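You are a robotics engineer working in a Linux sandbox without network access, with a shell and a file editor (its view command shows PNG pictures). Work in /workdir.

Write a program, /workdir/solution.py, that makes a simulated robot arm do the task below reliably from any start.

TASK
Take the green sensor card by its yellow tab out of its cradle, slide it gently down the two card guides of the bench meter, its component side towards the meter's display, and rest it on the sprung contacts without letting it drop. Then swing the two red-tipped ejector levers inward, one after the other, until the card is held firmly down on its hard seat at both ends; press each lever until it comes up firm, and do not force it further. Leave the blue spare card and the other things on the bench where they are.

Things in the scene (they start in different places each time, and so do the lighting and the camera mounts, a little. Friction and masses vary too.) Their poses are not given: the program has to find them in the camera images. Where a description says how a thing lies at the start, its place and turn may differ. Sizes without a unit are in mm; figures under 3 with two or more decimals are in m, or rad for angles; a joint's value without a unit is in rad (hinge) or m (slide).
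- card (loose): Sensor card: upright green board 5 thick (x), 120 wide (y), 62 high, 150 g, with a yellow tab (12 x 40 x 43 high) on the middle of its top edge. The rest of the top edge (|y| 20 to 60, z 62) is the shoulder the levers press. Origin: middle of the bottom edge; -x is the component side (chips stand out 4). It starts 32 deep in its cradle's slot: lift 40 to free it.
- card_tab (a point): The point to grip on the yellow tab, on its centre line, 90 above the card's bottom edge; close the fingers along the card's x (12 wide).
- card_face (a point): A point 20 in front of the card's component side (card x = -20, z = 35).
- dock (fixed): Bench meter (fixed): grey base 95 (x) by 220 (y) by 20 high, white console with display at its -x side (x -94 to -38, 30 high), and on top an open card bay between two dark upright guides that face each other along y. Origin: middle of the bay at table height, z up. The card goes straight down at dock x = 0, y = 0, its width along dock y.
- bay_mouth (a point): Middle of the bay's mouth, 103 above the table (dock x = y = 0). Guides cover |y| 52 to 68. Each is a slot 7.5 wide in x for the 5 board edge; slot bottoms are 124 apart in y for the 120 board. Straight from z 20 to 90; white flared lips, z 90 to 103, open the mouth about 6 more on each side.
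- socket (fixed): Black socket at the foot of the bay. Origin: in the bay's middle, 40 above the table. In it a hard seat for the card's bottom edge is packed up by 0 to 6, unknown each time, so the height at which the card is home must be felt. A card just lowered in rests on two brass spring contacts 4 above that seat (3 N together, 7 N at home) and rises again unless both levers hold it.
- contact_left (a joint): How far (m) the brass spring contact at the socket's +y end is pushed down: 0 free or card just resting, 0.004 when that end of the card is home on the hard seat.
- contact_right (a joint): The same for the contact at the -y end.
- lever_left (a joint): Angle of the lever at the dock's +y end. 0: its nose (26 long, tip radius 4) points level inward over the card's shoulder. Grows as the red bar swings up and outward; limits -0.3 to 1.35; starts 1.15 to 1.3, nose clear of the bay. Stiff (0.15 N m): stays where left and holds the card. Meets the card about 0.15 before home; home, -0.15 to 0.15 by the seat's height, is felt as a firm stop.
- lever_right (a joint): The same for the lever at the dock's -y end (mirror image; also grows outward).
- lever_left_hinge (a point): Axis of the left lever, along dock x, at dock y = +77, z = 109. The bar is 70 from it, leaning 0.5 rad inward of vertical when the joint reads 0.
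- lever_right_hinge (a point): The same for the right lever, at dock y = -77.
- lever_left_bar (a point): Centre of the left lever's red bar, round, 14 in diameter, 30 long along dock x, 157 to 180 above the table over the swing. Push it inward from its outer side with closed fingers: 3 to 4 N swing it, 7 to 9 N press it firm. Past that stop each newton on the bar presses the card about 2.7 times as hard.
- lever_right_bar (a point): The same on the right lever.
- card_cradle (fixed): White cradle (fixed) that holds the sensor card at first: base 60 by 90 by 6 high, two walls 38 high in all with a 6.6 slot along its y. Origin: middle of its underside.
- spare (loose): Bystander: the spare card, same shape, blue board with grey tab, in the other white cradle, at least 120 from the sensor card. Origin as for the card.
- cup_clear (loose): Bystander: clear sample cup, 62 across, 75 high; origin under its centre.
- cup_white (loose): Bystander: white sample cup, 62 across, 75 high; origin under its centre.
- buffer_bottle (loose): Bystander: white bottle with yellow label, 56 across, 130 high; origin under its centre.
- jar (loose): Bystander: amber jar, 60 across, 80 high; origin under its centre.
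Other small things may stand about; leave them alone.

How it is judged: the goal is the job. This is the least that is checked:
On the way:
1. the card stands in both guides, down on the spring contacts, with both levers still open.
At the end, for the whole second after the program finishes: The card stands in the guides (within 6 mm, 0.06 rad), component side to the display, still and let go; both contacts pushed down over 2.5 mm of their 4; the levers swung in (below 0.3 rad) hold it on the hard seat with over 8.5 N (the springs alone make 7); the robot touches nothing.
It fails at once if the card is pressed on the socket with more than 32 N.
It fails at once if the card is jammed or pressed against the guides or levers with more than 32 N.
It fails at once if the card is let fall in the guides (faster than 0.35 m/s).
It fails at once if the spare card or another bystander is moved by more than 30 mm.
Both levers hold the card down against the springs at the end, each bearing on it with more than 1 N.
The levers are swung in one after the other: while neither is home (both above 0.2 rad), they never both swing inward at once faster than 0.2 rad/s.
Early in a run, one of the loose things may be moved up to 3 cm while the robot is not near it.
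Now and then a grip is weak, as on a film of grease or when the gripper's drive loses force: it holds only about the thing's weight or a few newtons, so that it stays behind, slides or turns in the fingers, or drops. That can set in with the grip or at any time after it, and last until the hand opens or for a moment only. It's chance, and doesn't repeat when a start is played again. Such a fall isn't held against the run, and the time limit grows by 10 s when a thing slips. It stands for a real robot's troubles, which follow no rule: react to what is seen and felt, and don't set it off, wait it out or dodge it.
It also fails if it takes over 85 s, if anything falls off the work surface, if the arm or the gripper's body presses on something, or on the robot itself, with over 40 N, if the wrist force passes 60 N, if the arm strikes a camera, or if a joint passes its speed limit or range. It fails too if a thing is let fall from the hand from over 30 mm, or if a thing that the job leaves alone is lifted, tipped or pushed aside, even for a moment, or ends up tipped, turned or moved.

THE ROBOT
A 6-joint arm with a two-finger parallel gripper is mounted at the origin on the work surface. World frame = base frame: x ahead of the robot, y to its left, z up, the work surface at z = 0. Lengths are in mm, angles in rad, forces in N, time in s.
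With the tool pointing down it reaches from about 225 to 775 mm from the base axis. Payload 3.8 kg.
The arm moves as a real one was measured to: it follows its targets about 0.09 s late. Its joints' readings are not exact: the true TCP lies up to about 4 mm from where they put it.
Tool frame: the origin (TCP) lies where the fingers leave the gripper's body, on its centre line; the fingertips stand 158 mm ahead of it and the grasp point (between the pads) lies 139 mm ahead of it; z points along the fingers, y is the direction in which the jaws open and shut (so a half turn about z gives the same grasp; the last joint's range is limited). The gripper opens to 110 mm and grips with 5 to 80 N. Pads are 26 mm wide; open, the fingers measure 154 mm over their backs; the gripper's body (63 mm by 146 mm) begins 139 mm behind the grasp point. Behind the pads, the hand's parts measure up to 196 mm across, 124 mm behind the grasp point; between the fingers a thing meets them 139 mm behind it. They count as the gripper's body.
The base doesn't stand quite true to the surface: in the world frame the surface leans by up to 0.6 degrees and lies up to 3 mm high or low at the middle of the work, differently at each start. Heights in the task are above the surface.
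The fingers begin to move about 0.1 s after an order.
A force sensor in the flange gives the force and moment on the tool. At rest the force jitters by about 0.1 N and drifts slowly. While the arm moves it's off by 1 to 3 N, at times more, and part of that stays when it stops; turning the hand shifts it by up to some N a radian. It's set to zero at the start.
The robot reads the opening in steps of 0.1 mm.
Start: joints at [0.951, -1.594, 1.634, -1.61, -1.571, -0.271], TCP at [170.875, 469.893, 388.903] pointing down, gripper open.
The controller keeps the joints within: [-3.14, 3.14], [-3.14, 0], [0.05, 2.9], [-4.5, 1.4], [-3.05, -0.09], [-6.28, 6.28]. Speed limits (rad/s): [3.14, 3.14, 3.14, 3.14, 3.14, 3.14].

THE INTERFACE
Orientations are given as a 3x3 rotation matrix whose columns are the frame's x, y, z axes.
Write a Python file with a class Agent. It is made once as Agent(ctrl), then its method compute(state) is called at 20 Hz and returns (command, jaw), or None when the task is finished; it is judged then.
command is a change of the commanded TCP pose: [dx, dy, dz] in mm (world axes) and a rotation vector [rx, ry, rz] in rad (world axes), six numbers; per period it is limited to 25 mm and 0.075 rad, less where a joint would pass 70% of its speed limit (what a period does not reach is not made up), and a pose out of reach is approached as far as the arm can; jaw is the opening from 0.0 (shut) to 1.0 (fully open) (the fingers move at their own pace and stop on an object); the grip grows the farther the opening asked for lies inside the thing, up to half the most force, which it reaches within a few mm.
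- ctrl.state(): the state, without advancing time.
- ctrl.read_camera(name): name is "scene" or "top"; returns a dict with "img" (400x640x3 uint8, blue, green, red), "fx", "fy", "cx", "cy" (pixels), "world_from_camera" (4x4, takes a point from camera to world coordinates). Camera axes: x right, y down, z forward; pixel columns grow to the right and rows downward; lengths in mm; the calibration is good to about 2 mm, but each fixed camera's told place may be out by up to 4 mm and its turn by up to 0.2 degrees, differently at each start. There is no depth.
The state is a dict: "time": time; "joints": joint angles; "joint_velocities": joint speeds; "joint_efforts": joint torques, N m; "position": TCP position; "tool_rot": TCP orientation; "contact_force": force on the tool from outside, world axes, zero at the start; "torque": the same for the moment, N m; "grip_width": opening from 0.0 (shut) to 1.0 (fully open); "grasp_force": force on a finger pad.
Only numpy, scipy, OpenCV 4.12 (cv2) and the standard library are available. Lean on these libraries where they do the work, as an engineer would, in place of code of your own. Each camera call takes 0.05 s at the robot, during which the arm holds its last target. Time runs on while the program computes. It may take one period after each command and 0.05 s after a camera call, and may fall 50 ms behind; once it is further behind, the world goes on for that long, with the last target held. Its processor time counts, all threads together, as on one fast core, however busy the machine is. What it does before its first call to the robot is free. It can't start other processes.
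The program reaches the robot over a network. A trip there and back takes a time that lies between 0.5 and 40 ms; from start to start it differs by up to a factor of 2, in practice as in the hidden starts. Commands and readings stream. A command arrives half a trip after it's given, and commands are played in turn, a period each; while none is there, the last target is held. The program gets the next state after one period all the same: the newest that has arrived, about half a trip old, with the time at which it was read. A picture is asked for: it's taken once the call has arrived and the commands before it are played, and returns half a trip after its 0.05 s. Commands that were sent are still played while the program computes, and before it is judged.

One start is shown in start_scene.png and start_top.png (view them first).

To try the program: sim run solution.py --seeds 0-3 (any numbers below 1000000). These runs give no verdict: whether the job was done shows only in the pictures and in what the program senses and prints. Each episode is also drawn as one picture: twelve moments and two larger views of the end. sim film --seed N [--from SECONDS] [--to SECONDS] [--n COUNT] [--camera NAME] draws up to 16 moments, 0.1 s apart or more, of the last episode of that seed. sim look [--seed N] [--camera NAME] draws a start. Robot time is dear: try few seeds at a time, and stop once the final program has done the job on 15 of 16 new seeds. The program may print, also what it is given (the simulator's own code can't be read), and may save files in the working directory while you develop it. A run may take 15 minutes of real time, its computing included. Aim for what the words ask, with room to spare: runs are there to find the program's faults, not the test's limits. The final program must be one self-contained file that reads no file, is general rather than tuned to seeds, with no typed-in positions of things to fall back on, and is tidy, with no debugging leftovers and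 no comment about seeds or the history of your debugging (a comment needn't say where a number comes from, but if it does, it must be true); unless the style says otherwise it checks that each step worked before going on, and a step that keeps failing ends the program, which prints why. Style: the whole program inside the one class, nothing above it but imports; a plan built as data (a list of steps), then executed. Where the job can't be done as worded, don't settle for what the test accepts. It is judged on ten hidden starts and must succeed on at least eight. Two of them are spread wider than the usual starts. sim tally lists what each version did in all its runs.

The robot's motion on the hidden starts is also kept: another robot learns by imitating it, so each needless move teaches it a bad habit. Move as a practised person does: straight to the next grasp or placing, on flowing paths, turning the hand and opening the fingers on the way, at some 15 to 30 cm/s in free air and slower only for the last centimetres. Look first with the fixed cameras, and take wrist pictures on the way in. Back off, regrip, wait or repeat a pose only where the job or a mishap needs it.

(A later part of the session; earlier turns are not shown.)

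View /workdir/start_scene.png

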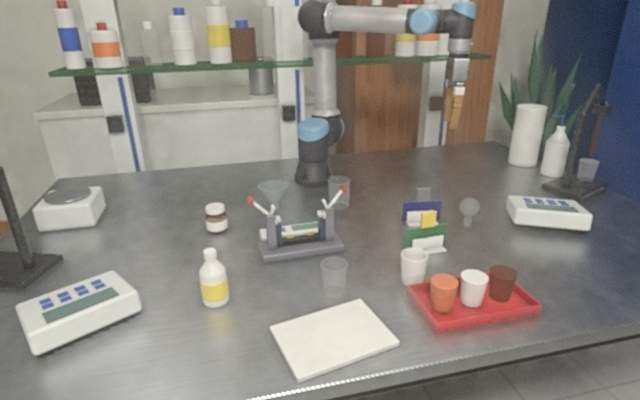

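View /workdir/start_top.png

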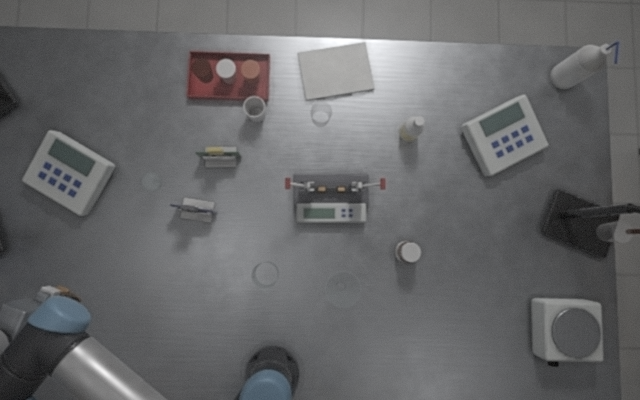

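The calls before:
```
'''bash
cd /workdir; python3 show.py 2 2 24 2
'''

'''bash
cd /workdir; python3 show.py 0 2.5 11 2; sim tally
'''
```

```text
grip th 2.02 [-93.3  26.9 209.7] [-43.6  12.8   3.1] f [-0.1  0.1 -1.5] F [ 0.1  1.2 -1.5] Mz2 w44.0 g0.0
grip th 2.12 [-67.0  19.4 205.6] [-43.4  12.7   5.6] f [-0.1  0.0 -0.4] F [-2.3  0.2 -0.4] Mz-1 w44.0 g0.0
grip th 2.23 [-41.4  12.0 198.2] [-42.5  12.5  10.2] f [-0.1 -0.0  0.6] F [-1.9 -0.8  0.6] Mz-6 w44.0 g0.0
grip th 2.33 [-18.1   5.3 185.3] [-39.7  11.7  17.9] f [-0.0 -0.0  0.9] F [-0.9  1.2  0.9] Mz-13 w44.0 g0.0
grip th 2.42 [ -4.1   1.2 167.9] [-28.7   8.6  26.2] f [ 0.2 -0.1 -0.1] F [-0.5  0.1 -0.1] Mz2 w44.0 g0.0
grip th 2.52 [ -0.1   0.1 152.9] [-12.6   3.7  26.3] f [ 0.8 -0.3  0.7] F [-0.5 -1.2  0.7] Mz-2 w44.0 g0.0
grip th 2.62 [   0.1    0.0  145.0] [-2.8  0.6 17.1] f [ 0.6 -0.2 -1.0] F [ 0.7 -0.7 -1.0] Mz3 w44.0 g0.0
grip th 2.81 [   0.1    0.0  137.6] [-0.2 -0.1  7.7] f [-0.4  0.1  0.3] F [-0.7 -0.6  0.3] Mz-12 w44.0 g0.0
grip th 2.91 [   0.1    0.0  126.3] [  0.1   0.1  16.1] f [-0.3  0.1  2.5] F [ 0.2 -0.9  2.5] Mz-0 w44.0 g0.0
grip th 3.01 [   0.1    0.0  115.0] [  0.2   0.1  18.6] f [-0.4  0.1  1.6] F [-1.6 -2.0  1.6] Mz-7 w44.0 g0.0
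grip th 3.11 [   0.1    0.0  103.7] [  0.0   0.0  18.7] f [-0.4  0.1  1.0] F [ 0.1  0.8  1.0] Mz0 w44.0 g0.0
grip th 3.21 [  0.1   0.0  93.6] [  0.0   0.0  17.4] f [-0.4  0.1  1.3] F [-0.8 -1.4  1.3] Mz-6 w44.0 g0.0
grip th 3.31 [  0.1   0.0  90.0] [-0.0 -0.0  9.9] f [-0.5  0.1  0.3] F [ 0.2 -1.2  0.3] Mz-0 w44.0 g0.0
grip th 3.41 [ 0.1 -0.0 90.0] [-0.2 -0.1  2.3] f [-0.5  0.1  0.8] F [-1.8 -1.0  0.8] Mz1 w44.0 g0.0
grip th 3.51 [ 0.1 -0.0 90.0] [-0.1 -0.0  0.0] f [-0.5  0.1  1.1] F [-1.5 -0.1  1.1] Mz-4 w42.4 g0.0
grip th 3.61 [ 0.0 -0.0 90.0] [-0.0  0.0 -0.0] f [-0.5  0.2  1.3] F [-1.8 -0.2  1.3] Mz6 w28.0 g0.0
grip th 3.71 [  0.0   0.0  90.0] [ 0.0  0.0  0.0] f [-0.5  0.2  1.3] F [-1.6 -0.3  1.3] Mz-2 w17.9 g0.0
grip th 3.81 [  0.0   0.0  90.0] [ 0.0  0.0  0.0] f [-0.4  0.1  1.3] F [-1.4 -0.3  1.3] Mz-4 w12.4 g0.0
grip th 3.91 [  0.0   0.0  90.0] [ 0.0  0.0  0.0] f [-0.2  0.2  1.2] F [-1.2 -0.0  1.2] Mz1 w9.8 g40.0
carry t 4.01 [   3.9  339.4  100.3] [ 0.0  0.0 -1.4] f [-0.1  0.2  1.2] F [-1.2  0.0  1.2] Mz-4 w9.8 g40.0
carry t 4.11 [   3.9  339.4  107.8] [-0.1 -0.0 -8.8] f [-0.5  0.1 -0.6] F [-1.3 -0.2 -0.5] Mz-6 w9.8 g40.0
carry t 4.21 [   3.9  339.4  123.6] [ -0.3  -0.0 -21.2] f [ 0.7  0.2 -1.9] F [ 0.7 -0.1 -1.9] Mz39 w9.8 g40.0
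carry t 4.31 [   3.9  339.4  147.2] [ -0.2  -0.1 -34.4] f [ 0.4  0.1 -3.4] F [ 0.1 -0.5 -3.4] Mz20 w9.8 g40.0
carry t 4.41 [   3.9  339.4  175.0] [ -0.2  -0.1 -43.6] f [-0.4  0.2 -2.2] F [-2.3  0.7 -2.2] Mz2 w9.8 g40.0
carry t 4.51 [   3.9  339.4  202.8] [ -0.1  -0.0 -46.0] f [-0.3  0.1 -1.7] F [-0.2 -0.4 -1.7] Mz-8 w9.8 g40.0
carry t 4.61 [   3.9  339.3  230.6] [  0.1   0.2 -45.9] f [-0.5  0.2 -0.6] F [-0.9  0.3 -0.6] Mz-6 w9.8 g40.0
carry t 4.71 [   3.8  334.2  257.8] [  0.2   5.2 -45.3] f [-0.3  0.2  0.4] F [-0.7 -1.7  0.4] Mz1 w9.8 g40.0
carry t 4.81 [   3.7  320.8  278.5] [  0.3  17.0 -38.3] f [-0.4  0.9 -0.8] F [-0.7 -0.6 -0.8] Mz-0 w9.8 g40.0
carry t 4.91 [   3.4  298.9  291.0] [  0.5  30.9 -25.7] f [-0.4  1.0  0.9] F [ 0.5  0.8  0.9] Mz-6 w9.8 g40.0
carry t 5.01 [   3.1  271.4  295.0] [  0.7  41.9 -11.9] f [-0.4  1.1  0.7] F [ 0.5  0.7  0.7] Mz0 w9.8 g40.0
carry t 5.11 [   2.8  243.6  295.0] [ 0.7 45.5 -2.5] f [-0.4  0.5 -0.7] F [-2.6 -0.3 -0.7] Mz-1 w9.8 g40.0
carry t 5.21 [   2.5  215.8  295.0] [ 0.7 45.8 -0.1] f [-0.4  0.2 -0.9] F [-0.2 -1.7 -0.9] Mz6 w9.8 g40.0
carry t 5.31 [   2.2  188.0  295.0] [ 0.6 45.7 -0.1] f [-0.3  0.2 -2.3] F [ 0.6 -1.2 -2.3] Mz5 w9.8 g40.0
carry t 5.41 [   1.8  160.2  295.0] [ 0.6 45.7 -0.1] f [-0.4  0.2 -1.8] F [-2.3  0.8 -1.8] Mz1 w9.8 g40.0
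carry t 5.51 [   1.5  132.4  295.0] [ 0.6 45.7 -0.1] f [-0.4  0.2  0.1] F [-1.3 -1.7  0.1] Mz5 w9.8 g40.0
carry t 5.61 [   1.2  104.6  295.0] [ 0.6 45.7 -0.1] f [-0.5  0.2  0.1] F [-1.3  0.6  0.1] Mz-3 w9.8 g40.0
carry t 5.71 [   0.9   76.8  295.0] [ 0.6 45.7 -0.1] f [-0.3  0.2  0.9] F [ 0.6 -1.7  0.9] Mz4 w9.8 g40.0
carry t 5.81 [   0.6   49.1  293.9] [  0.6  45.7   1.1] f [-0.5  0.3  0.2] F [-0.5  0.0  0.2] Mz7 w9.8 g40.0
carry t 5.91 [   0.3   22.7  287.1] [  0.6  44.4   7.7] f [-0.4  0.1  0.8] F [-0.2 -1.1  0.8] Mz2 w9.8 g40.0
carry t 6.01 [   0.1    5.9  273.5] [  0.6  33.6  18.2] f [-0.4 -0.1  1.5] F [-1.0  0.7  1.5] Mz4 w9.8 g40.0
carry t 6.11 [   0.0    0.5  258.9] [  0.4  16.0  23.4] f [-0.4 -1.0  1.1] F [-1.1 -1.4  1.1] Mz0 w9.8 g40.0
carry t 6.21 [   0.0    0.0  251.4] [  0.1   3.8  16.5] f [-0.4 -1.0 -0.1] F [-1.5 -3.2 -0.1] Mz-0 w9.8 g40.0
carry t 6.31 [   0.0    0.0  250.0] [-0.2  0.4  5.7] f [-0.5 -0.1 -1.4] F [-2.2 -1.4 -1.4] Mz-1 w9.8 g40.0
carry t 6.41 [   0.0    0.0  250.0] [-0.2  0.0  0.5] f [-0.4  0.1 -0.8] F [-1.0 -0.6 -0.8] Mz3 w9.8 g40.0
lower t 6.59 [   0.0    0.1  246.4] [-0.1 -0.1  3.4] f [ 0.0 -0.0  0.5] F [-0.1  0.2  0.5] Mz-2 w9.8 g40.0
lower t 6.69 [   0.0    0.4  240.5] [ 0.0 -0.3  8.2] f [ 0.0 -0.0  1.3] F [ 0.8  0.7  1.3] Mz4 w9.8 g40.0
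lower t 6.79 [   0.0    0.6  234.6] [ 0.0 -0.4  9.6] f [-0.1 -0.0  0.2] F [-0.6 -0.5  0.2] Mz-3 w9.8 g40.0
lower t 6.89 [   0.0    0.7  229.4] [-0.0 -0.2  8.9] f [-0.0  0.1  1.5] F [-0.0  0.3  1.5] Mz3 w9.8 g40.0
lower t 6.99 [   0.0    0.7  224.4] [-0.1  0.0  8.2] f [-0.1  0.1  0.0] F [-0.1  0.1  0.0] Mz-7 w9.8 g40.0
lower t 7.09 [   0.0    0.7  219.4] [-0.1  0.0  8.1] f [-0.0  0.1  0.6] F [-0.9  0.6  0.6] Mz-2 w9.8 g40.0
lower t 7.19 [   0.0    0.7  214.4] [-0.1  0.1  8.1] f [-0.0  0.1  0.7] F [ 0.0  0.8  0.7] Mz-2 w9.8 g40.0
lower t 7.29 [   0.0    0.7  209.4] [-0.1  0.0  8.1] f [ 0.0 -0.0 -0.5] F [-0.2 -0.4 -0.5] Mz-10 w9.8 g40.0
lower t 7.39 [   0.0    0.7  204.4] [-0.1  0.0  8.1] f [ 0.0  0.0  1.1] F [-0.1  0.2  1.1] Mz-10 w9.8 g40.0
lower t 7.49 [   0.0    0.7  199.5] [-0.1  0.1  7.9] f [ 0.0  0.0  0.8] F [ 0.2  0.6  0.8] Mz3 w9.8 g40.0
lower t 7.59 [   0.0    0.7  195.5] [-0.1  0.0  7.0] f [ 0.0  0.1 -0.4] F [ 0.3  0.6 -0.4] Mz6 w9.8 g40.0
lower t 7.69 [   0.0    0.7  192.2] [-0.1  0.0  5.8] f [ 0.0  0.1  0.2] F [-0.2  0.7  0.2] Mz6 w9.8 g40.0
lower t 7.79 [   0.0    0.7  189.0] [-0.1  0.0  5.2] f [ 0.0  0.1 -0.1] F [ 0.2  1.2 -0.1] Mz1 w9.8 g40.0
lower t 7.89 [   0.0    0.7  185.8] [-0.0  0.0  5.2] f [ 0.1  0.0  0.7] F [ 0.6  0.8  0.7] Mz5 w9.8 g40.0
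lower t 7.99 [   0.0    0.7  182.6] [-0.1  0.0  5.1] f [ 0.0 -0.0  0.1] F [-0.5 -0.7  0.1] Mz3 w9.8 g40.0
lower t 8.09 [   0.0    0.7  179.4] [-0.1  0.0  5.2] f [ 1.0  0.1  1.4] F [ 0.9  0.8  1.4] Mz-55 w9.8 g40.0
lower t 8.19 [   0.2    0.7  176.2] [ 0.0  0.0  5.4] f [ 2.2 -0.5  4.0] F [ 2.1 -0.4  4.0] Mz-67 w9.9 g40.0
lower t 8.29 [   0.5    0.7  173.0] [-0.0 -0.0  5.4] f [ 2.6 -0.0  1.2] F [ 2.5 -0.1  1.2] Mz-55 w9.9 g40.0
lower t 8.39 [   0.6    0.7  169.8] [-0.1  0.0  5.4] f [ 2.1  0.0  1.4] F [ 1.4 -0.4  1.4] Mz-73 w9.9 g40.0
lower t 8.49 [   0.8    0.7  166.6] [-0.1 -0.0  5.3] f [ 1.8  0.0  1.0] F [ 1.7  0.1  1.0] Mz-81 w9.9 g40.0
lower t 8.59 [   0.9    0.7  163.4] [-0.1  0.0  5.3] f [ 1.5  0.0 -0.0] F [ 1.4  0.1 -0.0] Mz-69 w9.9 g40.0
lower t 8.69 [   1.0    0.7  160.2] [-0.1  0.0  5.3] f [ 1.3  0.0  0.5] F [ 0.9 -0.3  0.5] Mz-69 w9.9 g40.0
lower t 8.79 [   1.1    0.7  157.0] [-0.1  0.0  5.3] f [ 1.1  0.0  0.4] F [ 1.7  0.3  0.4] Mz-55 w9.9 g40.0
lower t 8.89 [   1.2    0.7  153.8] [-0.1  0.0  5.2] f [ 1.0  0.1  0.4] F [ 0.6 -0.1  0.4] Mz-49 w9.9 g40.0
lower t 8.99 [   1.2    0.7  150.6] [-0.1  0.0  5.2] f [ 0.9  0.0  1.4] F [ 0.6 -0.9  1.4] Mz-56 w9.9 g40.0
lower t 9.09 [   1.3    0.7  147.4] [-0.0  0.0  5.3] f [ 0.8  0.0  0.7] F [-0.1 -1.0  0.7] Mz-53 w9.9 g40.0
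lower t 9.19 [   1.3    0.7  144.2] [-0.1  0.1  5.2] f [ 0.7 -0.0  0.8] F [ 1.0 -0.8  0.8] Mz-43 w9.9 g40.0
lower t 9.29 [   1.4    0.7  141.9] [-0.1  0.0  4.3] f [ 0.7  0.0  0.5] F [ 1.2 -0.1  0.5] Mz-35 w9.8 g40.0
lower t 9.39 [   1.4    0.7  140.4] [-0.1  0.0  2.9] f [ 0.7  0.1  0.3] F [ 0.4  0.3  0.3] Mz-39 w9.8 g40.0
lower t 9.49 [   1.5    0.7  139.2] [-0.1  0.0  2.0] f [ 0.6  0.1 -0.1] F [ 0.6 -0.1 -0.1] Mz-37 w9.8 g40.0
lower t 9.59 [   1.5    0.7  138.0] [-0.1  0.0  1.9] f [ 0.5  0.0  0.5] F [ 0.8 -0.2  0.5] Mz-30 w9.8 g40.0
lower t 9.69 [   1.5    0.7  136.8] [-0.1  0.1  1.8] f [ 0.4 -0.1  0.2] F [ 0.7 -0.7  0.2] Mz-40 w9.8 g40.0
lower t 9.79 [   1.5    0.7  135.6] [-0.0 -0.0  1.9] f [ 0.2 -0.1  1.7] F [ 0.0 -0.7  1.7] Mz-17 w9.8 g40.0
lower t 9.89 [   1.5    0.7  135.0] [ 0.0  0.0  1.5] f [-0.4  0.1  4.2] F [-0.7 -0.7  4.2] Mz-19 w9.8 g40.0
lower t 9.99 [   1.5    0.7  135.0] [ 0.1  0.0  0.5] f [-0.5  0.1  5.1] F [-0.7 -0.6  5.1] Mz-33 w9.8 g40.0
lower t 10.09 [   1.5    0.7  135.0] [ 0.1 -0.0  0.3] f [-0.8  0.2  5.6] F [-0.9 -0.6  5.6] Mz-24 w9.8 g40.0
let go 10.19 [   1.5    0.7  135.0] [ 0.1  0.0  0.3] f [-1.0  0.2  5.7] F [-0.7 -0.3  5.7] Mz-22 w9.8 g40.0
let go 10.29 [   1.5    0.7  135.0] [ 0.1 -0.0  0.3] f [-1.0  0.2  5.5] F [-0.8 -0.7  5.5] Mz-11 w9.8 g40.0
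let go 10.39 [   1.5    0.7  135.0] [ 0.1 -0.0  0.3] f [-0.6 -0.1  5.2] F [-0.6 -0.6  5.2] Mz-16 w10.8 g20.7
let go 10.49 [   1.5    0.7  135.0] [ 0.1 -0.0  0.3] f [-0.0 -0.1  2.2] F [-0.2 -0.9  2.3] Mz-9 w12.4 g0.0
let go 10.59 [   1.5    0.8  138.7] [-0.0 -0.0 -3.7] f [ 0.0 -0.1  2.2] F [-0.1 -0.5  2.2] Mz-9 w21.1 g0.0
let go 10.69 [   1.5    0.9  149.6] [ -0.1  -0.2 -13.3] f [ 0.0 -0.0  1.7] F [ 0.6 -0.3  1.7] Mz-9 w30.7 g0.0
let go 10.79 [   1.5    1.2  166.9] [ -0.2  -0.3 -24.5] f [-0.0 -0.0  0.5] F [-1.3 -1.7  0.5] Mz-3 w31.9 g0.0
let go 10.89 [   1.5    1.4  180.0] [ -0.2  -0.3 -24.4] f [ 0.0  0.0  0.2] F [ 1.1 -0.5  0.2] Mz-3 w32.0 g0.0
swing t 11.07 [   1.5    2.1  193.5] [  0.4  -0.8 -14.2] f [-0.0 -0.0  1.8] F [-0.4 -0.1  1.8] Mz-7 w32.0 g0.0
swing t 11.18 [   1.4    9.2  209.9] [ -0.2  -7.6 -25.1] f [-0.1 -0.2 -1.3] F [-1.5 -0.3 -1.3] Mz-11 w30.5 g0.0
swing t 11.28 [   1.3   24.8  218.7] [  0.1 -20.4 -19.1] f [-0.0 -0.7  1.5] F [-1.3 -1.6  1.6] Mz-16 w6.3 g0.0
swing t 11.38 [   1.0   49.4  220.0] [  0.6 -34.9  -6.7] f [ 0.1 -0.8  2.5] F [ 0.3 -2.4  2.6] Mz-11 w0.7 g0.0
swing t 11.47 [   0.8   76.5  220.0] [  0.7 -43.1  -0.7] f [-0.0 -0.7 -0.9] F [ 0.4 -1.4 -0.9] Mz-7 w0.4 g0.0
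swing t 11.57 [   0.5  103.6  220.0] [  0.6 -44.6   0.0] f [ 0.1 -0.1  1.7] F [ 0.5 -0.4  1.7] Mz-8 w0.4 g0.0
swing t 11.68 [   0.3  130.2  219.9] [  0.6 -44.1   0.2] f [ 0.0 -0.1  2.3] F [ 0.3 -1.9  2.3] Mz-17 w0.4 g0.0
swing t 11.78 [   0.1  149.7  214.5] [  0.5 -36.6   5.6] f [ 0.0  0.1  2.1] F [ 0.2 -1.0  2.1] Mz0 w0.4 g0.0
swing t 11.88 [   0.0  159.2  201.9] [  0.4 -21.9  16.5] f [ 0.1  0.7  2.2] F [-0.3 -0.5  2.2] Mz-6 w0.4 g0.0
swing t 11.97 [   0.0  160.3  182.1] [ 0.3 -7.1 28.2] f [-0.0  0.7  2.2] F [ 0.6  0.1  2.2] Mz-9 w0.4 g0.0
swing t 12.07 [   0.0  157.4  167.5] [  0.3   2.4  27.3] f [ 0.1  0.6  2.3] F [ 0.5  1.8  2.3] Mz-5 w0.4 g0.0
swing t 12.18 [   0.0  151.6  163.4] [-0.1  7.7 13.3] f [-0.1  0.3 -0.8] F [ 0.0  0.6 -0.8] Mz-4 w0.4 g0.0
swing t 12.28 [ -0.0 146.6 163.4] [-0.3  8.6  2.3] f [-0.3  0.2 -1.8] F [-2.6  1.5 -1.8] Mz-4 w0.4 g0.0
swing t 12.38 [   0.0  142.0  167.6] [-0.2  7.9 -4.2] f [-0.1  0.0 -0.2] F [-1.8  0.5 -0.2] Mz-3 w0.4 g0.0
swing t 12.47 [   0.0  134.2  174.4] [-0.2 11.2 -9.6] f [-0.0  4.1 -0.3] F [-1.4  4.5 -0.3] Mz14 w0.4 g1.7
swing t 12.57 [ -0.0 124.9 180.6] [ -0.2  15.5 -10.7] f [ 0.1  4.9 -0.3] F [-1.1  7.0 -0.1] Mz18 w0.4 g1.8
swing t 12.68 [   0.0  114.8  185.5] [-0.1 17.1 -8.8] f [-1.0  7.0  3.6] F [-2.6  5.7  4.2] Mz41 w0.4 g3.1
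swing t 12.78 [ -0.0 104.3 188.9] [ 0.0 17.9 -6.3] f [-0.5  6.2  3.2] F [-1.3  6.1  4.3] Mz48 w0.4 g2.7
swing t 12.88 [   0.0   94.2  190.8] [ 0.0 17.6 -3.8] f [-0.2  5.1  4.6] F [-1.9  3.9  5.7] Mz27 w0.4 g2.3
swing t 12.97 [   0.0   86.8  191.4] [ 0.0 14.3 -1.4] f [ 0.0  4.2  5.7] F [ 0.4  2.1  6.7] Mz16 w0.4 g2.0
swing t 13.07 [   0.0   81.4  191.3] [ 0.1 10.4 -0.1] f [-0.1  3.6  4.8] F [-0.2  2.7  6.3] Mz44 w0.4 g1.8
swing t 13.18 [   0.0   77.5  191.1] [ 0.1  7.4  0.5] f [-0.2  3.3  5.3] F [-1.5  1.9  6.7] Mz43 w0.4 g1.6
swing t 13.28 [ -0.0  74.7 190.8] [ 0.1  5.4  0.7] f [-0.1  3.0  4.0] F [-1.8  1.0  4.9] Mz29 w0.4 g1.5
swing t 13.38 [   0.0   72.9  190.3] [ 0.1  3.8  0.9] f [-0.2  3.1  4.4] F [-1.7  1.9  6.0] Mz44 w0.4 g1.5
swing t 13.47 [ -0.0  71.6 189.9] [ 0.1  2.5  0.9] f [-0.2  2.9  5.0] F [-2.5  1.4  6.5] Mz45 w0.4 g1.4
swing t 13.57 [ -0.0  70.7 189.6] [ 0.1  2.0  0.8] f [-0.1  3.0  4.6] F [-1.6  1.4  6.0] Mz38 w0.4 g1.4
swing t 13.68 [   0.0   69.7  189.3] [ 0.1  1.8  0.8] f [ 0.1  2.9  4.9] F [-1.1  1.2  6.2] Mz2 w0.4 g1.4
swing t 13.78 [ -0.0  68.8 189.0] [ 0.1  1.8  0.8] f [ 0.2  2.9  4.9] F [-0.8  1.2  6.3] Mz-6 w0.4 g1.3
swing t 13.88 [ -0.0  67.8 188.6] [ 0.1  1.8  0.8] f [ 0.1  2.9  4.8] F [-1.4  1.7  6.4] Mz11 w0.4 g1.3
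swing t 13.97 [   0.0   66.9  188.3] [ 0.1  1.8  0.9] f [-0.0  2.8  5.7] F [-2.3  1.4  7.2] Mz26 w0.4 g1.3
swing t 14.07 [   0.0   66.0  187.9] [ 0.1  1.8  0.9] f [-0.0  2.8  4.7] F [-1.4  1.9  6.4] Mz28 w0.4 g1.3
swing t 14.18 [ -0.0  65.0 187.5] [ 0.1  1.7  0.9] f [ 0.0  2.8  4.8] F [-1.7  1.8  6.4] Mz22 w0.4 g1.3
swing t 14.28 [   0.0   64.1  187.1] [ 0.1  1.8  0.9] f [ 0.0  2.7  4.9] F [-1.5  1.2  6.2] Mz17 w0.4 g1.3
swing t 14.38 [ -0.0  63.2 186.7] [ 0.1  1.7  0.9] f [-0.0  2.9  5.2] F [-1.3  1.1  6.5] Mz36 w0.4 g1.3
swing t 14.47 [ -0.0  62.3 186.3] [ 0.1  1.7  1.0] f [ 0.0  2.8  5.1] F [-1.1  1.0  6.4] Mz16 w0.4 g1.3
swing t 14.57 [ -0.0  61.4 185.9] [ 0.1  1.8  1.0] f [-0.0  2.8  5.3] F [-1.3  0.8  6.5] Mz22 w0.4 g1.3
swing t 14.68 [ -0.0  60.5 185.4] [ 0.1  1.8  1.0] f [-0.1  3.2  4.5] F [-1.1  1.5  6.0] Mz31 w0.4 g1.5
swing t 14.78 [   0.0   59.6  185.0] [ 0.1  1.7  1.1] f [-0.1  3.3  5.0] F [-1.1  1.6  6.5] Mz33 w0.4 g1.5
swing t 14.88 [   0.0   58.7  184.5] [ 0.1  1.8  1.1] f [ 0.0  3.3  5.0] F [-0.9  1.1  6.3] Mz19 w0.4 g1.5
swing t 14.97 [ -0.0  57.9 184.0] [ 0.1  1.7  1.1] f [-0.0  3.4  4.9] F [-1.3  1.7  6.5] Mz23 w0.4 g1.6
swing t 15.07 [ -0.0  57.0 183.5] [ 0.1  1.7  1.2] f [-0.0  3.4  5.6] F [-1.4  1.4  7.1] Mz27 w0.4 g1.6
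swing t 15.18 [   0.0   56.1  183.0] [ 0.1  1.7  1.2] f [-0.0  3.4  5.6] F [-1.7  1.4  7.2] Mz30 w0.4 g1.6
swing t 15.28 [   0.0   55.3  182.5] [ 0.1  1.7  1.2] f [ 0.0  3.5  5.5] F [-1.2  1.2  7.0] Mz21 w0.4 g1.6
swing t 15.38 [   0.0   54.4  181.9] [ 0.1  1.7  1.2] f [-0.0  3.5  5.6] F [-1.0  1.0  6.9] Mz26 w0.4 g1.6
swing t 15.47 [ -0.0  53.6 181.4] [ 0.2  1.7  1.3] f [-0.1  3.5  5.4] F [-1.5  1.1  6.7] Mz32 w0.4 g1.7
swing t 15.57 [   0.0   52.8  180.8] [ 0.1  1.7  1.2] f [ 0.0  3.6  5.9] F [-1.2  0.7  7.1] Mz19 w0.4 g1.7
swing t 15.68 [ -0.0  52.3 180.6] [ 0.2  1.3  1.1] f [-0.2  5.2  5.9] F [-0.5  2.5  8.1] Mz55 w0.4 g2.4
swing t 15.78 [ -0.0  52.3 180.6] [ 0.2  0.7  0.7] f [-0.5  6.9  6.5] F [-1.2  3.8  9.4] Mz112 w0.4 g3.2
swing t 15.88 [   0.0   52.2  180.5] [ 0.2  0.7  0.7] f [-0.6  7.2  6.9] F [-1.5  3.8 10.0] Mz122 w0.4 g3.3
swing t 15.97 [ -0.0  52.1 180.4] [ 0.2  0.8  0.8] f [-0.7  7.3  6.7] F [-1.7  4.3  9.9] Mz126 w0.4 g3.4
swing t 16.07 [   0.0   52.0  180.3] [ 0.2  0.8  0.7] f [-0.8  7.7  7.1] F [-1.6  4.2 10.4] Mz144 w0.4 g3.5
swing t 16.18 [ -0.0  52.7 181.0] [ 0.2 -0.0 -0.0] f [-0.8  7.9  7.2] F [-1.8  4.3 10.6] Mz154 w0.4 g3.6
swing t 16.27 [ -0.0  57.2 185.5] [ 0.2 -4.3 -4.3] f [-0.6  6.5  6.5] F [-1.4  3.4  9.2] Mz116 w0.4 g3.0
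swing t 16.38 [   0.0   53.9  193.8] [ -0.0   0.7 -11.0] f [-0.1 -0.5  3.2] F [-1.8 -1.8  2.6] Mz29 w0.4 g0.0
swing t 16.48 [ -0.0  44.3 207.6] [ -0.2  11.5 -19.4] f [ 0.0  0.1  1.5] F [-0.7  0.8  2.1] Mz12 w0.4 g0.0
swing t 16.57 [ -0.0  24.9 218.3] [ -0.1  25.9 -19.5] f [ 0.0  0.3  1.8] F [-1.6  0.3  2.3] Mz9 w0.4 g0.0
swing t 16.68 [ -0.0  -2.0 220.0] [ 0.1 39.4 -8.2] f [ 0.1  0.5  3.6] F [-1.8  1.3  4.8] Mz9 w0.4 g0.0
swing t 16.77 [ -0.0 -29.9 220.0] [ 0.3 45.0 -1.1] f [ 0.1  0.3  3.9] F [-2.0  0.0  4.4] Mz2 w0.4 g0.0
swing t 16.88 [ -0.0 -57.8 220.0] [ 0.1 45.7 -0.2] f [ 0.1 -0.3  3.7] F [ 0.1 -0.9  3.6] Mz3 w0.4 g0.0
swing t 16.98 [ -0.0 -85.8 220.0] [ 0.0 45.8 -0.3] f [-0.1 -0.2  2.4] F [-2.1 -0.2  2.4] Mz7 w0.4 g0.0
swing t 17.07 [  -0.0 -113.7  220.0] [-0.0 45.9 -0.3] f [-0.0  0.0  3.6] F [ 0.7 -0.7  3.6] Mz15 w0.4 g0.0
swing t 17.18 [  -0.0 -139.3  218.7] [  0.0  43.8   1.1] f [-0.1  0.1  2.0] F [-1.6  1.0  2.2] Mz8 w0.4 g0.0
swing t 17.27 [   0.0 -155.2  210.1] [  0.1  32.4   9.6] f [ 0.1 -0.1  1.7] F [ 0.2  0.0  1.7] Mz-6 w0.4 g0.0
swing t 17.38 [   0.0 -161.1  193.4] [  0.2  16.2  22.5] f [-0.1 -0.6 -0.1] F [-1.3 -1.3 -0.1] Mz2 w0.4 g0.0
swing t 17.48 [  -0.0 -160.0  173.9] [  0.3   2.6  30.7] f [-0.1 -0.8 -0.4] F [-0.3  0.0 -0.4] Mz-4 w0.4 g0.0
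swing t 17.57 [  -0.0 -155.1  163.6] [ 0.2 -5.5 22.4] f [-0.1 -0.3 -2.2] F [-2.1  0.9 -2.2] Mz-5 w0.4 g0.0
swing t 17.68 [   0.0 -149.7  162.8] [-0.2 -8.5  7.0] f [-0.2 -0.4 -1.8] F [-2.7  0.3 -1.8] Mz-7 w0.4 g0.0
swing t 17.77 [   0.0 -145.2  164.7] [-0.3 -7.7 -1.4] f [-0.2  0.1 -1.4] F [-2.0  0.5 -1.4] Mz-0 w0.4 g0.0
swing t 17.88 [   0.0 -139.2  170.3] [-0.1 -8.8 -7.2] f [-0.3 -3.7 -2.2] F [-1.3 -2.5 -2.2] Mz15 w0.4 g1.7
swing t 17.98 [  -0.0 -130.4  177.2] [ -0.1 -13.8 -10.4] f [-0.6 -6.5  1.4] F [-2.4 -6.7  1.5] Mz20 w0.4 g2.4
swing t 18.07 [   0.0 -120.7  182.9] [ -0.1 -16.7  -9.9] f [-0.9 -6.6  1.9] F [-2.2 -5.0  2.2] Mz21 w0.4 g2.8
swing t 18.18 [  -0.0 -110.5  187.1] [  0.0 -17.7  -7.5] f [-1.2 -6.4  0.7] F [-2.4 -6.5  1.6] Mz-16 w0.4 g2.8
swing t 18.27 [ -0.0 -99.8 190.0] [  0.1 -18.2  -5.1] f [-0.5 -5.4  1.2] F [-0.7 -5.0  2.3] Mz2 w0.4 g2.4
swing t 18.38 [ -0.0 -90.8 191.2] [  0.1 -16.5  -2.5] f [-0.2 -4.7  2.4] F [-0.5 -3.1  3.4] Mz-2 w0.4 g2.1
swing t 18.48 [ -0.0 -84.3 191.4] [  0.1 -12.7  -0.5] f [-0.1 -3.6 -1.0] F [-0.6 -2.5 -0.1] Mz7 w0.4 g1.9
swing t 18.57 [ -0.0 -79.6 191.2] [ 0.1 -9.1  0.4] f [-0.1 -3.2 -0.4] F [-1.7 -2.6  0.7] Mz-3 w0.4 g1.7
swing t 18.68 [ -0.0 -76.2 191.0] [ 0.1 -6.5  0.8] f [-0.2 -3.0 -1.5] F [-0.8 -2.3 -0.6] Mz-5 w0.4 g1.6
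swing t 18.77 [  0.0 -73.9 190.6] [ 0.1 -4.7  1.0] f [ 0.0 -2.8 -1.6] F [-0.6 -2.7 -0.4] Mz12 w0.4 g1.5
swing t 18.88 [ -0.0 -72.3 190.1] [ 0.1 -3.2  1.1] f [ 0.0 -2.7 -2.3] F [-0.6 -2.5 -1.3] Mz3 w0.4 g1.4
swing t 18.98 [ -0.0 -71.2 189.8] [ 0.2 -2.3  1.0] f [-0.2 -2.8 -3.0] F [-0.8 -3.8 -1.4] Mz-10 w0.4 g1.4
swing t 19.07 [ -0.0 -70.3 189.5] [ 0.1 -1.9  1.0] f [-0.1 -2.8 -3.1] F [-0.5 -3.9 -1.4] Mz-19 w0.4 g1.4
swing t 19.18 [  0.0 -69.3 189.1] [ 0.1 -1.8  1.0] f [-0.2 -2.7 -2.2] F [-1.1 -2.8 -1.0] Mz-15 w0.4 g1.3
swing t 19.27 [ -0.0 -68.4 188.8] [ 0.1 -1.8  1.0] f [-0.2 -2.6 -2.5] F [-1.1 -2.9 -1.3] Mz-18 w0.4 g1.3
swing t 19.38 [  0.0 -67.4 188.5] [ 0.1 -1.8  1.0] f [-0.3 -2.6 -3.5] F [-1.6 -3.4 -2.1] Mz-31 w0.4 g1.3
swing t 19.48 [ -0.0 -66.5 188.1] [ 0.1 -1.8  1.0] f [-0.2 -2.6 -2.9] F [-1.3 -3.1 -1.6] Mz-19 w0.4 g1.3
swing t 19.57 [ -0.0 -65.6 187.7] [ 0.1 -1.9  1.1] f [-0.3 -3.0 -1.7] F [-0.6 -2.7 -0.5] Mz-29 w0.4 g1.5
swing t 19.68 [ -0.0 -64.7 187.3] [ 0.1 -1.9  1.2] f [-0.5 -3.6 -1.3] F [-1.4 -2.8  0.1] Mz-56 w0.4 g1.7
swing t 19.77 [ -0.0 -63.7 186.9] [ 0.1 -1.9  1.2] f [-0.4 -3.6 -1.3] F [-1.2 -3.2  0.3] Mz-39 w0.4 g1.7
swing t 19.88 [ -0.0 -62.8 186.5] [ 0.1 -1.9  1.2] f [-0.4 -3.6 -2.1] F [-1.7 -3.8 -0.3] Mz-44 w0.4 g1.7
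swing t 19.98 [ -0.0 -61.9 186.1] [ 0.1 -1.9  1.3] f [-0.4 -3.7 -1.5] F [-1.2 -3.7  0.3] Mz-45 w0.4 g1.8
swing t 20.07 [  0.0 -61.0 185.7] [ 0.1 -1.9  1.3] f [-0.4 -3.7 -1.2] F [-1.1 -2.7  0.1] Mz-36 w0.4 g1.8
swing t 20.18 [  0.0 -60.1 185.2] [ 0.1 -1.9  1.3] f [-0.3 -3.7 -1.0] F [-1.0 -3.2  0.6] Mz-29 w0.4 g1.8
swing t 20.27 [  0.0 -59.2 184.8] [ 0.1 -1.9  1.3] f [-0.4 -3.7 -2.1] F [-1.0 -3.9 -0.3] Mz-35 w0.4 g1.8
swing t 20.38 [  0.0 -58.4 184.3] [ 0.1 -1.9  1.3] f [-0.4 -3.8 -2.0] F [-1.0 -4.1 -0.0] Mz-43 w0.4 g1.8
swing t 20.48 [ -0.0 -57.5 183.8] [ 0.2 -1.8  1.4] f [-0.2 -3.8 -1.8] F [-0.6 -3.7 -0.1] Mz-11 w0.4 g1.8
swing t 20.57 [ -0.0 -56.6 183.3] [ 0.1 -1.8  1.4] f [-0.3 -3.8 -1.8] F [-0.4 -3.7 -0.0] Mz-16 w0.4 g1.8
swing t 20.68 [ -0.0 -55.8 182.8] [ 0.2 -1.8  1.4] f [-0.3 -3.8 -2.1] F [-0.3 -3.5 -0.5] Mz-20 w0.4 g1.9
swing t 20.77 [  0.0 -54.9 182.3] [ 0.2 -1.8  1.5] f [-0.3 -3.9 -1.5] F [-1.1 -3.7  0.3] Mz-22 w0.4 g1.9
swing t 20.88 [  0.0 -54.1 181.7] [ 0.1 -1.9  1.5] f [-0.3 -4.1 -1.5] F [-0.9 -4.0  0.5] Mz-36 w0.4 g1.9
swing t 20.98 [  0.0 -53.7 181.4] [ 0.2 -1.5  1.3] f [-0.7 -5.6 -1.1] F [-1.3 -4.7  1.3] Mz-70 w0.4 g2.6
swing t 21.07 [  0.0 -53.7 181.4] [ 0.2 -0.9  1.1] f [-1.0 -7.3 -0.3] F [-1.7 -5.6  2.8] Mz-117 w0.4 g3.4
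swing t 21.18 [ -0.0 -53.6 181.4] [ 0.2 -0.9  1.0] f [-1.1 -7.6 -0.2] F [-2.1 -6.0  3.1] Mz-127 w0.4 g3.5
swing t 21.27 [  0.0 -54.3 182.1] [ 0.2 -0.1  0.3] f [-1.1 -7.7  0.0] F [-2.0 -5.8  3.2] Mz-125 w0.4 g3.6
swing t 21.38 [  0.0 -58.8 186.5] [ 0.2  4.2 -4.0] f [-0.9 -6.5 -0.5] F [-1.9 -5.3  2.4] Mz-97 w0.4 g3.1
withdra 21.48 [  0.0 -54.7 194.4] [ -0.0  -1.4 -10.5] f [-0.3  0.9 -4.2] F [-1.6 -0.6 -4.5] Mz-51 w0.4 g0.0
withdra 21.57 [  0.0 -49.3 208.8] [ -0.2  -7.7 -19.8] f [-0.3  0.1 -5.5] F [-1.5 -1.2 -5.5] Mz-31 w0.4 g0.0
withdra 21.68 [  0.0 -46.7 219.1] [ -0.2  -5.9 -19.7] f [-0.3  0.8 -4.9] F [-1.7 -0.4 -5.3] Mz-28 w0.4 g0.0
withdra 21.77 [  0.0 -45.5 226.2] [ -0.0  -2.2 -14.3] f [-0.1  1.0 -2.3] F [-1.0  2.0 -3.6] Mz-17 w0.4 g0.0
withdra 21.88 [  0.0 -44.8 232.9] [  0.1  -1.2 -11.7] f [-0.2  0.2 -2.4] F [-1.0 -1.5 -2.0] Mz-28 w0.4 g0.0
withdra 21.98 [  0.0 -44.4 240.3] [ -0.1  -0.8 -11.9] f [-0.3  0.1 -1.8] F [-2.2 -0.8 -1.6] Mz-29 w0.4 g0.0
withdra 22.07 [ -0.0 -44.4 251.1] [ -0.1  -0.3 -15.9] f [-0.2  0.2 -1.0] F [-0.8 -0.7 -0.9] Mz-15 w0.4 g0.0
withdra 22.18 [ -0.0 -44.4 258.6] [ -0.2  -0.1 -14.9] f [-0.1 -0.2 -2.4] F [-1.1 -0.6 -2.4] Mz-10 w0.4 g0.0
withdra 22.27 [ -0.0 -44.4 260.0] [ 0.1 -0.9 -6.0] f [-0.1 -0.7  0.6] F [-1.7 -1.3  0.6] Mz3 w0.4 g0.0
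```

```text
grip th 2.62 [  1.7  -0.0 132.0] [  0.0   0.0  12.3] f [-0.4  0.2  2.7] F [ 0.7  0.4  2.7] Mz3 w44.0 g0.0
grip th 2.73 [  1.7  -0.0 120.7] [  0.2   0.1  17.3] f [-0.5  0.1  2.2] F [ 1.8  1.6  2.2] Mz9 w44.0 g0.0
grip th 2.83 [  1.7  -0.0 109.3] [  0.1   0.0  17.8] f [-0.4  0.1  0.7] F [-1.2  0.2  0.7] Mz4 w44.0 g0.0
grip th 2.92 [ 1.7 -0.0 98.1] [  0.0   0.1  17.7] f [-0.4  0.1  0.9] F [-0.0  1.8  0.9] Mz1 w44.0 g0.0
grip th 3.02 [ 1.7 -0.0 91.4] [  0.0   0.0  13.0] f [-0.4  0.1  1.5] F [ 1.1 -0.1  1.5] Mz15 w44.0 g0.0
grip th 3.12 [ 1.7 -0.0 90.0] [-0.1 -0.1  4.7] f [-0.4  0.1  0.5] F [ 0.6  0.5  0.5] Mz5 w44.0 g0.0
grip th 3.23 [ 1.7 -0.0 90.0] [-0.1 -0.0  0.5] f [-0.5  0.1  1.3] F [ 0.9  0.1  1.3] Mz7 w44.0 g0.0
grip th 3.33 [ 1.7 -0.0 90.0] [-0.0 -0.0 -0.1] f [-0.5  0.1  2.4] F [ 1.1  0.3  2.4] Mz11 w33.8 g0.0
grip th 3.42 [  1.7   0.0  90.0] [ 0.0  0.0 -0.0] f [-0.5  0.1  2.2] F [ 1.3  0.3  2.2] Mz3 w21.4 g0.0
grip th 3.52 [ 1.6 -0.0 90.0] [ 0.1 -0.0  0.0] f [-0.5  0.2  2.0] F [ 1.3  0.4  2.0] Mz10 w14.4 g0.0
grip th 3.62 [ 1.2 -0.0 90.0] [ 0.2  0.0 -0.1] f [-8.3 -0.8  6.6] F [-4.6 -1.0  6.6] Mz-108 w10.3 g40.0
grip th 3.73 [ 0.6 -0.0 90.0] [ 0.5  0.1 -0.0] f [-5.7 -0.4  5.1] F [-2.7 -0.3  5.1] Mz-96 w10.3 g39.9
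carry t 3.83 [  24.2  389.6  105.0] [-0.0  0.1 -3.9] f [-4.0 -0.0  4.2] F [-1.6  0.4  4.2] Mz-71 w10.2 g39.9
carry t 3.92 [  24.2  389.6  116.6] [ -0.5  -0.0 -14.2] f [-2.2  0.2 -0.1] F [-0.4  1.0 -0.1] Mz-44 w10.0 g39.9
carry t 4.03 [  24.2  389.6  135.9] [ -0.5  -0.1 -26.5] f [-1.5  0.2 -3.0] F [ 0.7  0.2 -3.0] Mz-20 w9.9 g39.9
carry t 4.12 [  24.2  389.6  162.2] [ -0.4  -0.1 -38.0] f [-1.4  0.2 -1.5] F [-1.5 -0.1 -1.5] Mz-23 w9.9 g40.0
carry t 4.22 [  24.2  389.6  189.8] [ -0.2  -0.0 -42.9] f [-0.4  0.1 -1.3] F [ 0.6  1.3 -1.3] Mz3 w9.9 g40.0
carry t 4.33 [  24.2  389.6  217.3] [  0.1   0.0 -43.3] f [-0.3  0.2 -1.1] F [ 2.5  0.7 -1.1] Mz2 w9.9 g40.0
carry t 4.42 [  24.1  387.9  244.8] [  0.2   1.7 -43.1] f [-0.3  0.1 -1.1] F [-1.1  0.4 -1.1] Mz-1 w9.9 g40.0
carry t 4.53 [  23.5  378.7  269.3] [  0.8  10.4 -40.1] f [-0.4  0.6  1.0] F [-1.6  1.1  1.0] Mz10 w9.9 g40.0
carry t 4.62 [  22.4  361.3  285.7] [  1.6  22.9 -30.0] f [-0.3  1.0  1.4] F [ 0.3  0.5  1.4] Mz4 w9.9 g40.0
carry t 4.72 [  20.8  336.3  293.9] [  2.4  35.2 -17.2] f [-0.4  0.9  1.3] F [ 1.7  2.5  1.3] Mz-8 w9.9 g40.0
carry t 4.83 [  19.1  308.8  295.0] [ 2.8 41.8 -5.6] f [-0.3  0.8  0.3] F [ 0.5  3.7  0.3] Mz-5 w9.9 g40.0
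carry t 4.92 [  17.4  281.4  295.0] [ 2.9 42.9 -0.6] f [-0.4  0.2 -0.1] F [-0.6  0.2 -0.1] Mz7 w9.9 g40.0
carry t 5.03 [  15.7  253.9  295.0] [ 2.8 42.9 -0.1] f [-0.4  0.1 -1.7] F [ 0.3  0.7 -1.7] Mz3 w9.9 g40.0
carry t 5.12 [  14.0  226.4  295.0] [ 2.8 42.9 -0.1] f [-0.4  0.1 -1.2] F [ 1.0 -0.6 -1.2] Mz5 w9.9 g40.0
carry t 5.22 [  12.3  198.9  295.0] [ 2.8 42.9 -0.1] f [-0.4  0.1 -1.4] F [ 1.2  1.0 -1.4] Mz4 w9.9 g40.0
carry t 5.33 [  10.6  171.4  295.0] [ 2.8 42.9 -0.1] f [-0.4  0.1 -0.8] F [ 1.3  1.6 -0.8] Mz11 w9.9 g40.0
carry t 5.42 [   8.9  143.9  295.0] [ 2.8 42.9 -0.1] f [-0.4  0.1 -0.3] F [-0.3  2.5 -0.3] Mz-10 w9.9 g40.0
carry t 5.53 [   7.2  116.5  295.0] [ 2.8 42.9 -0.1] f [-0.3  0.1 -0.4] F [-1.9  0.9 -0.4] Mz-6 w9.9 g40.0
carry t 5.62 [   5.5   89.0  295.0] [ 2.8 42.9 -0.1] f [-0.4  0.1  0.6] F [ 0.2  1.2  0.6] Mz7 w9.9 g40.0
carry t 5.72 [   3.8   61.5  294.8] [  2.8  43.0   0.1] f [-0.4  0.1  0.9] F [ 1.9  0.6  0.9] Mz-7 w9.9 g40.0
carry t 5.83 [   2.1   34.3  291.2] [  2.8  42.6   3.7] f [-0.4  0.1  0.0] F [ 0.6  1.0  0.0] Mz7 w9.9 g40.0
carry t 5.92 [   0.8   12.3  280.6] [  2.5  37.3  12.8] f [-0.4  0.1  1.4] F [-0.0 -1.3  1.4] Mz6 w9.9 g40.0
carry t 6.03 [   0.1    2.0  265.3] [  1.7  22.2  21.4] f [-0.5 -0.8  1.9] F [ 0.5  0.3  1.9] Mz1 w9.9 g40.0
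carry t 6.12 [   0.0    0.0  253.9] [  0.6   7.4  19.9] f [-0.5 -1.0  0.9] F [ 0.5 -1.1  0.9] Mz13 w9.9 g40.0
carry t 6.22 [   0.0    0.0  250.0] [-0.0  1.1  9.8] f [-0.5 -0.5 -0.8] F [ 0.7 -0.1 -0.8] Mz11 w9.9 g40.0
carry t 6.33 [   0.0    0.0  250.0] [-0.2  0.1  1.9] f [-0.4  0.1 -1.2] F [ 1.2  0.3 -1.2] Mz11 w9.9 g40.0
lower t 6.42 [  0.0  -0.1 248.8] [-0.2  0.1  1.1] f [ 0.0  0.0  0.0] F [ 0.0  0.0  0.0] Mz0 w9.9 g40.0
lower t 6.60 [ -0.0  -0.6 243.4] [-0.0  0.6  6.1] f [ 0.0  0.1  0.7] F [-0.7 -0.4  0.7] Mz6 w9.9 g40.0
lower t 6.70 [ -0.0  -1.1 237.5] [ 0.1  0.7  8.8] f [ 0.0 -0.1  0.0] F [ 0.5  0.2  0.0] Mz4 w9.9 g40.0
lower t 6.80 [ -0.0  -1.4 232.3] [-0.0  0.5  8.4] f [ 0.0  0.1  0.3] F [ 1.5  1.1  0.2] Mz7 w9.9 g40.0
lower t 6.90 [ -0.0  -1.4 227.3] [-0.1  0.3  7.8] f [ 0.0  0.1  0.8] F [-0.4  0.3  0.7] Mz0 w9.9 g40.0
lower t 7.00 [ -0.0  -1.4 222.3] [-0.1  0.1  7.7] f [ 0.0  0.1  1.0] F [ 0.4 -0.0  1.0] Mz10 w9.9 g40.0
lower t 7.10 [ -0.0  -1.4 217.3] [-0.1  0.1  7.6] f [ 0.0  0.1  0.9] F [-0.5  0.0  0.9] Mz14 w9.9 g40.0
lower t 7.20 [ -0.0  -1.4 212.3] [-0.1  0.0  7.7] f [ 0.0  0.1  0.9] F [-1.0  0.2  0.9] Mz-1 w9.9 g40.0
lower t 7.30 [ -0.0  -1.4 207.3] [-0.1  0.0  7.7] f [ 0.0  0.1  1.2] F [-0.1  0.0  1.2] Mz8 w9.9 g40.0
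lower t 7.40 [ -0.0  -1.4 202.4] [-0.1  0.0  7.5] f [ 0.0  0.0  0.5] F [-0.4  0.9  0.4] Mz-10 w9.9 g40.0
lower t 7.50 [ -0.0  -1.4 198.4] [-0.1  0.0  6.5] f [ 0.0  0.1  0.2] F [-0.3  0.4  0.1] Mz-4 w9.9 g40.0
lower t 7.60 [ -0.0  -1.4 195.1] [-0.1  0.1  5.4] f [-0.0  0.1  1.1] F [ 0.1 -0.0  1.1] Mz-0 w9.9 g40.0
lower t 7.70 [ -0.0  -1.4 191.9] [-0.1  0.0  4.9] f [ 0.0  0.1 -0.4] F [-0.1  0.2 -0.4] Mz5 w9.9 g40.0
lower t 7.80 [ -0.0  -1.4 188.7] [-0.1  0.1  4.9] f [ 0.0  0.1  0.4] F [-0.8  0.4  0.3] Mz-2 w9.9 g40.0
lower t 7.90 [ -0.0  -1.4 185.5] [-0.1  0.0  4.9] f [ 0.0  0.1  0.3] F [-1.0 -0.8  0.4] Mz2 w9.9 g40.0
lower t 8.00 [ -0.0  -1.4 182.3] [-0.1  0.0  4.9] f [-0.0  0.1  1.2] F [ 0.2 -0.1  1.2] Mz14 w9.9 g40.0
lower t 8.10 [ -0.0  -1.4 179.1] [-0.1  0.0  4.8] f [-0.0  0.1  2.1] F [ 0.3  0.2  2.1] Mz-3 w9.9 g40.0
lower t 8.20 [ -0.0  -1.4 175.9] [-0.1  0.0  4.9] f [ 0.0  0.1  0.8] F [-0.1  0.2  0.8] Mz-5 w9.9 g40.0
lower t 8.30 [ -0.0  -1.4 172.7] [-0.1  0.1  4.9] f [ 0.0  0.1  0.5] F [-0.6  0.8  0.5] Mz-7 w9.9 g40.0
lower t 8.40 [ -0.0  -1.4 169.5] [-0.1  0.0  4.8] f [-0.0  0.1  0.6] F [ 0.3  0.4  0.6] Mz-4 w9.9 g40.0
lower t 8.50 [ -0.0  -1.4 166.3] [-0.1  0.0  4.9] f [-0.0  0.1  0.2] F [ 0.8 -0.6  0.2] Mz1 w9.9 g40.0
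lower t 8.60 [ -0.0  -1.4 163.1] [-0.1  0.0  4.9] f [ 0.0  0.1 -0.3] F [ 0.3 -0.1 -0.3] Mz11 w9.9 g40.0
lower t 8.70 [ -0.0  -1.4 159.9] [-0.1  0.0  4.8] f [ 0.0  0.1  0.3] F [-0.0 -0.1  0.3] Mz6 w9.9 g40.0
lower t 8.80 [ -0.0  -1.4 156.7] [-0.1  0.0  4.9] f [-0.0  0.1  0.8] F [ 0.7 -0.5  0.8] Mz9 w9.9 g40.0
lower t 8.90 [ -0.0  -1.4 153.5] [-0.1  0.1  4.9] f [-0.0  0.1  0.6] F [ 0.6  0.6  0.6] Mz-5 w9.9 g40.0
lower t 9.00 [ -0.0  -1.4 150.3] [-0.1  0.0  4.9] f [-0.0  0.1  0.7] F [-0.5  0.3  0.7] Mz-3 w9.9 g40.0
lower t 9.10 [ -0.0  -1.4 147.1] [-0.1  0.1  4.8] f [-0.0  0.1  0.9] F [-0.3  0.5  0.9] Mz-5 w9.9 g40.0
lower t 9.20 [ -0.0  -1.4 144.8] [-0.1  0.0  3.9] f [ 0.1  0.1 -0.4] F [ 0.0  0.1 -0.4] Mz11 w9.9 g40.0
lower t 9.30 [ -0.0  -1.4 143.4] [-0.1  0.1  2.6] f [ 0.2  0.1  0.2] F [ 0.3 -0.3  0.2] Mz-5 w9.9 g40.0
lower t 9.40 [ -0.0  -1.4 142.2] [-0.1  0.1  1.9] f [ 0.2  0.1  0.8] F [-0.3  0.4  0.8] Mz-1 w9.9 g40.0
lower t 9.50 [ -0.0  -1.4 141.0] [-0.0  0.0  1.8] f [-0.3  0.1  2.1] F [-0.6 -0.5  2.2] Mz14 w9.9 g40.0
lower t 9.60 [ -0.0  -1.4 139.8] [-0.0  0.0  1.9] f [-0.5  0.0  2.9] F [-0.8 -0.8  2.9] Mz16 w9.9 g40.0
lower t 9.70 [ -0.0  -1.4 139.8] [ 0.0 -0.0  0.8] f [-0.9  0.1  5.6] F [-0.9 -0.1  5.6] Mz9 w9.9 g40.0
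lower t 9.80 [ -0.0  -1.4 139.8] [ 0.0 -0.0  0.2] f [-1.0  0.1  5.9] F [-1.2  0.1  5.9] Mz-2 w9.9 g40.0
let go 9.90 [ -0.0  -1.4 139.8] [ 0.0 -0.1  0.2] f [-1.4  0.1  6.0] F [-1.5  0.3  6.0] Mz3 w9.9 g40.0
let go 10.00 [ -0.0  -1.4 139.8] [ 0.1 -0.1  0.2] f [-1.4  0.1  5.9] F [-1.5  0.2  5.9] Mz-0 w9.9 g40.0
let go 10.10 [ -0.0  -1.4 139.8] [ 0.1 -0.1  0.2] f [-0.0 -0.4  5.5] F [-0.3 -0.3  5.5] Mz18 w10.3 g29.4
let go 10.20 [ -0.0  -1.4 139.8] [ 0.2 -0.1  0.3] f [ 0.1 -0.3  5.6] F [-0.2 -0.4  5.6] Mz23 w11.5 g7.4
let go 10.30 [ -0.0  -1.3 141.1] [ 0.0 -0.0 -1.3] f [-0.0  0.0  1.9] F [-0.1 -0.1  1.9] Mz3 w16.2 g0.0
let go 10.40 [ -0.0  -1.1 147.9] [-0.1 -0.2 -7.9] f [ 0.0 -0.0  1.5] F [-0.5 -0.1  1.5] Mz-0 w28.8 g0.0
let go 10.50 [ -0.0  -0.6 162.5] [ -0.2  -0.6 -18.7] f [ 0.1  0.0  0.7] F [-0.8 -0.1  0.7] Mz2 w31.6 g0.0
let go 10.60 [ -0.0  -0.1 179.0] [ -0.2  -0.8 -25.1] f [ 0.0  0.0  0.4] F [-0.2  0.1  0.4] Mz1 w32.0 g0.0
swing t 10.70 [ -0.0   0.4 190.5] [  0.0  -0.8 -20.5] f [-0.0  0.0  2.1] F [ 0.6  2.3  2.0] Mz-5 w32.0 g0.0
swing t 10.88 [ -0.0   5.2 206.4] [  0.0  -5.0 -20.3] f [ 0.0  0.0 -0.2] F [-1.1 -0.3 -0.2] Mz3 w32.0 g0.0
swing t 10.97 [ -0.0  18.6 217.2] [ -0.2 -16.3 -19.8] f [-0.1 -0.5  2.0] F [-0.2 -0.3  2.0] Mz9 w15.1 g0.0
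version 1, grab.py: 2 runs, on seeds 0-1; peak wrist force 0 N, highest fall 0 mm, largest shift of a thing to be left alone 0 mm
version 2, grab.py: 22 runs, on seeds 2-23; peak wrist force 0 N, highest fall 0 mm, largest shift of a thing to be left alone 0 mm
version 3, explore.py: 1 runs, on seeds 3; peak wrist force 13 N, highest fall 0 mm, largest shift of a thing to be left alone 0 mm
version 4, dev.py: 3 runs, on seeds 0-2; peak wrist force 9 N, highest fall 0 mm, largest shift of a thing to be left alone 0 mm
The program as it stands hasn't run.
```

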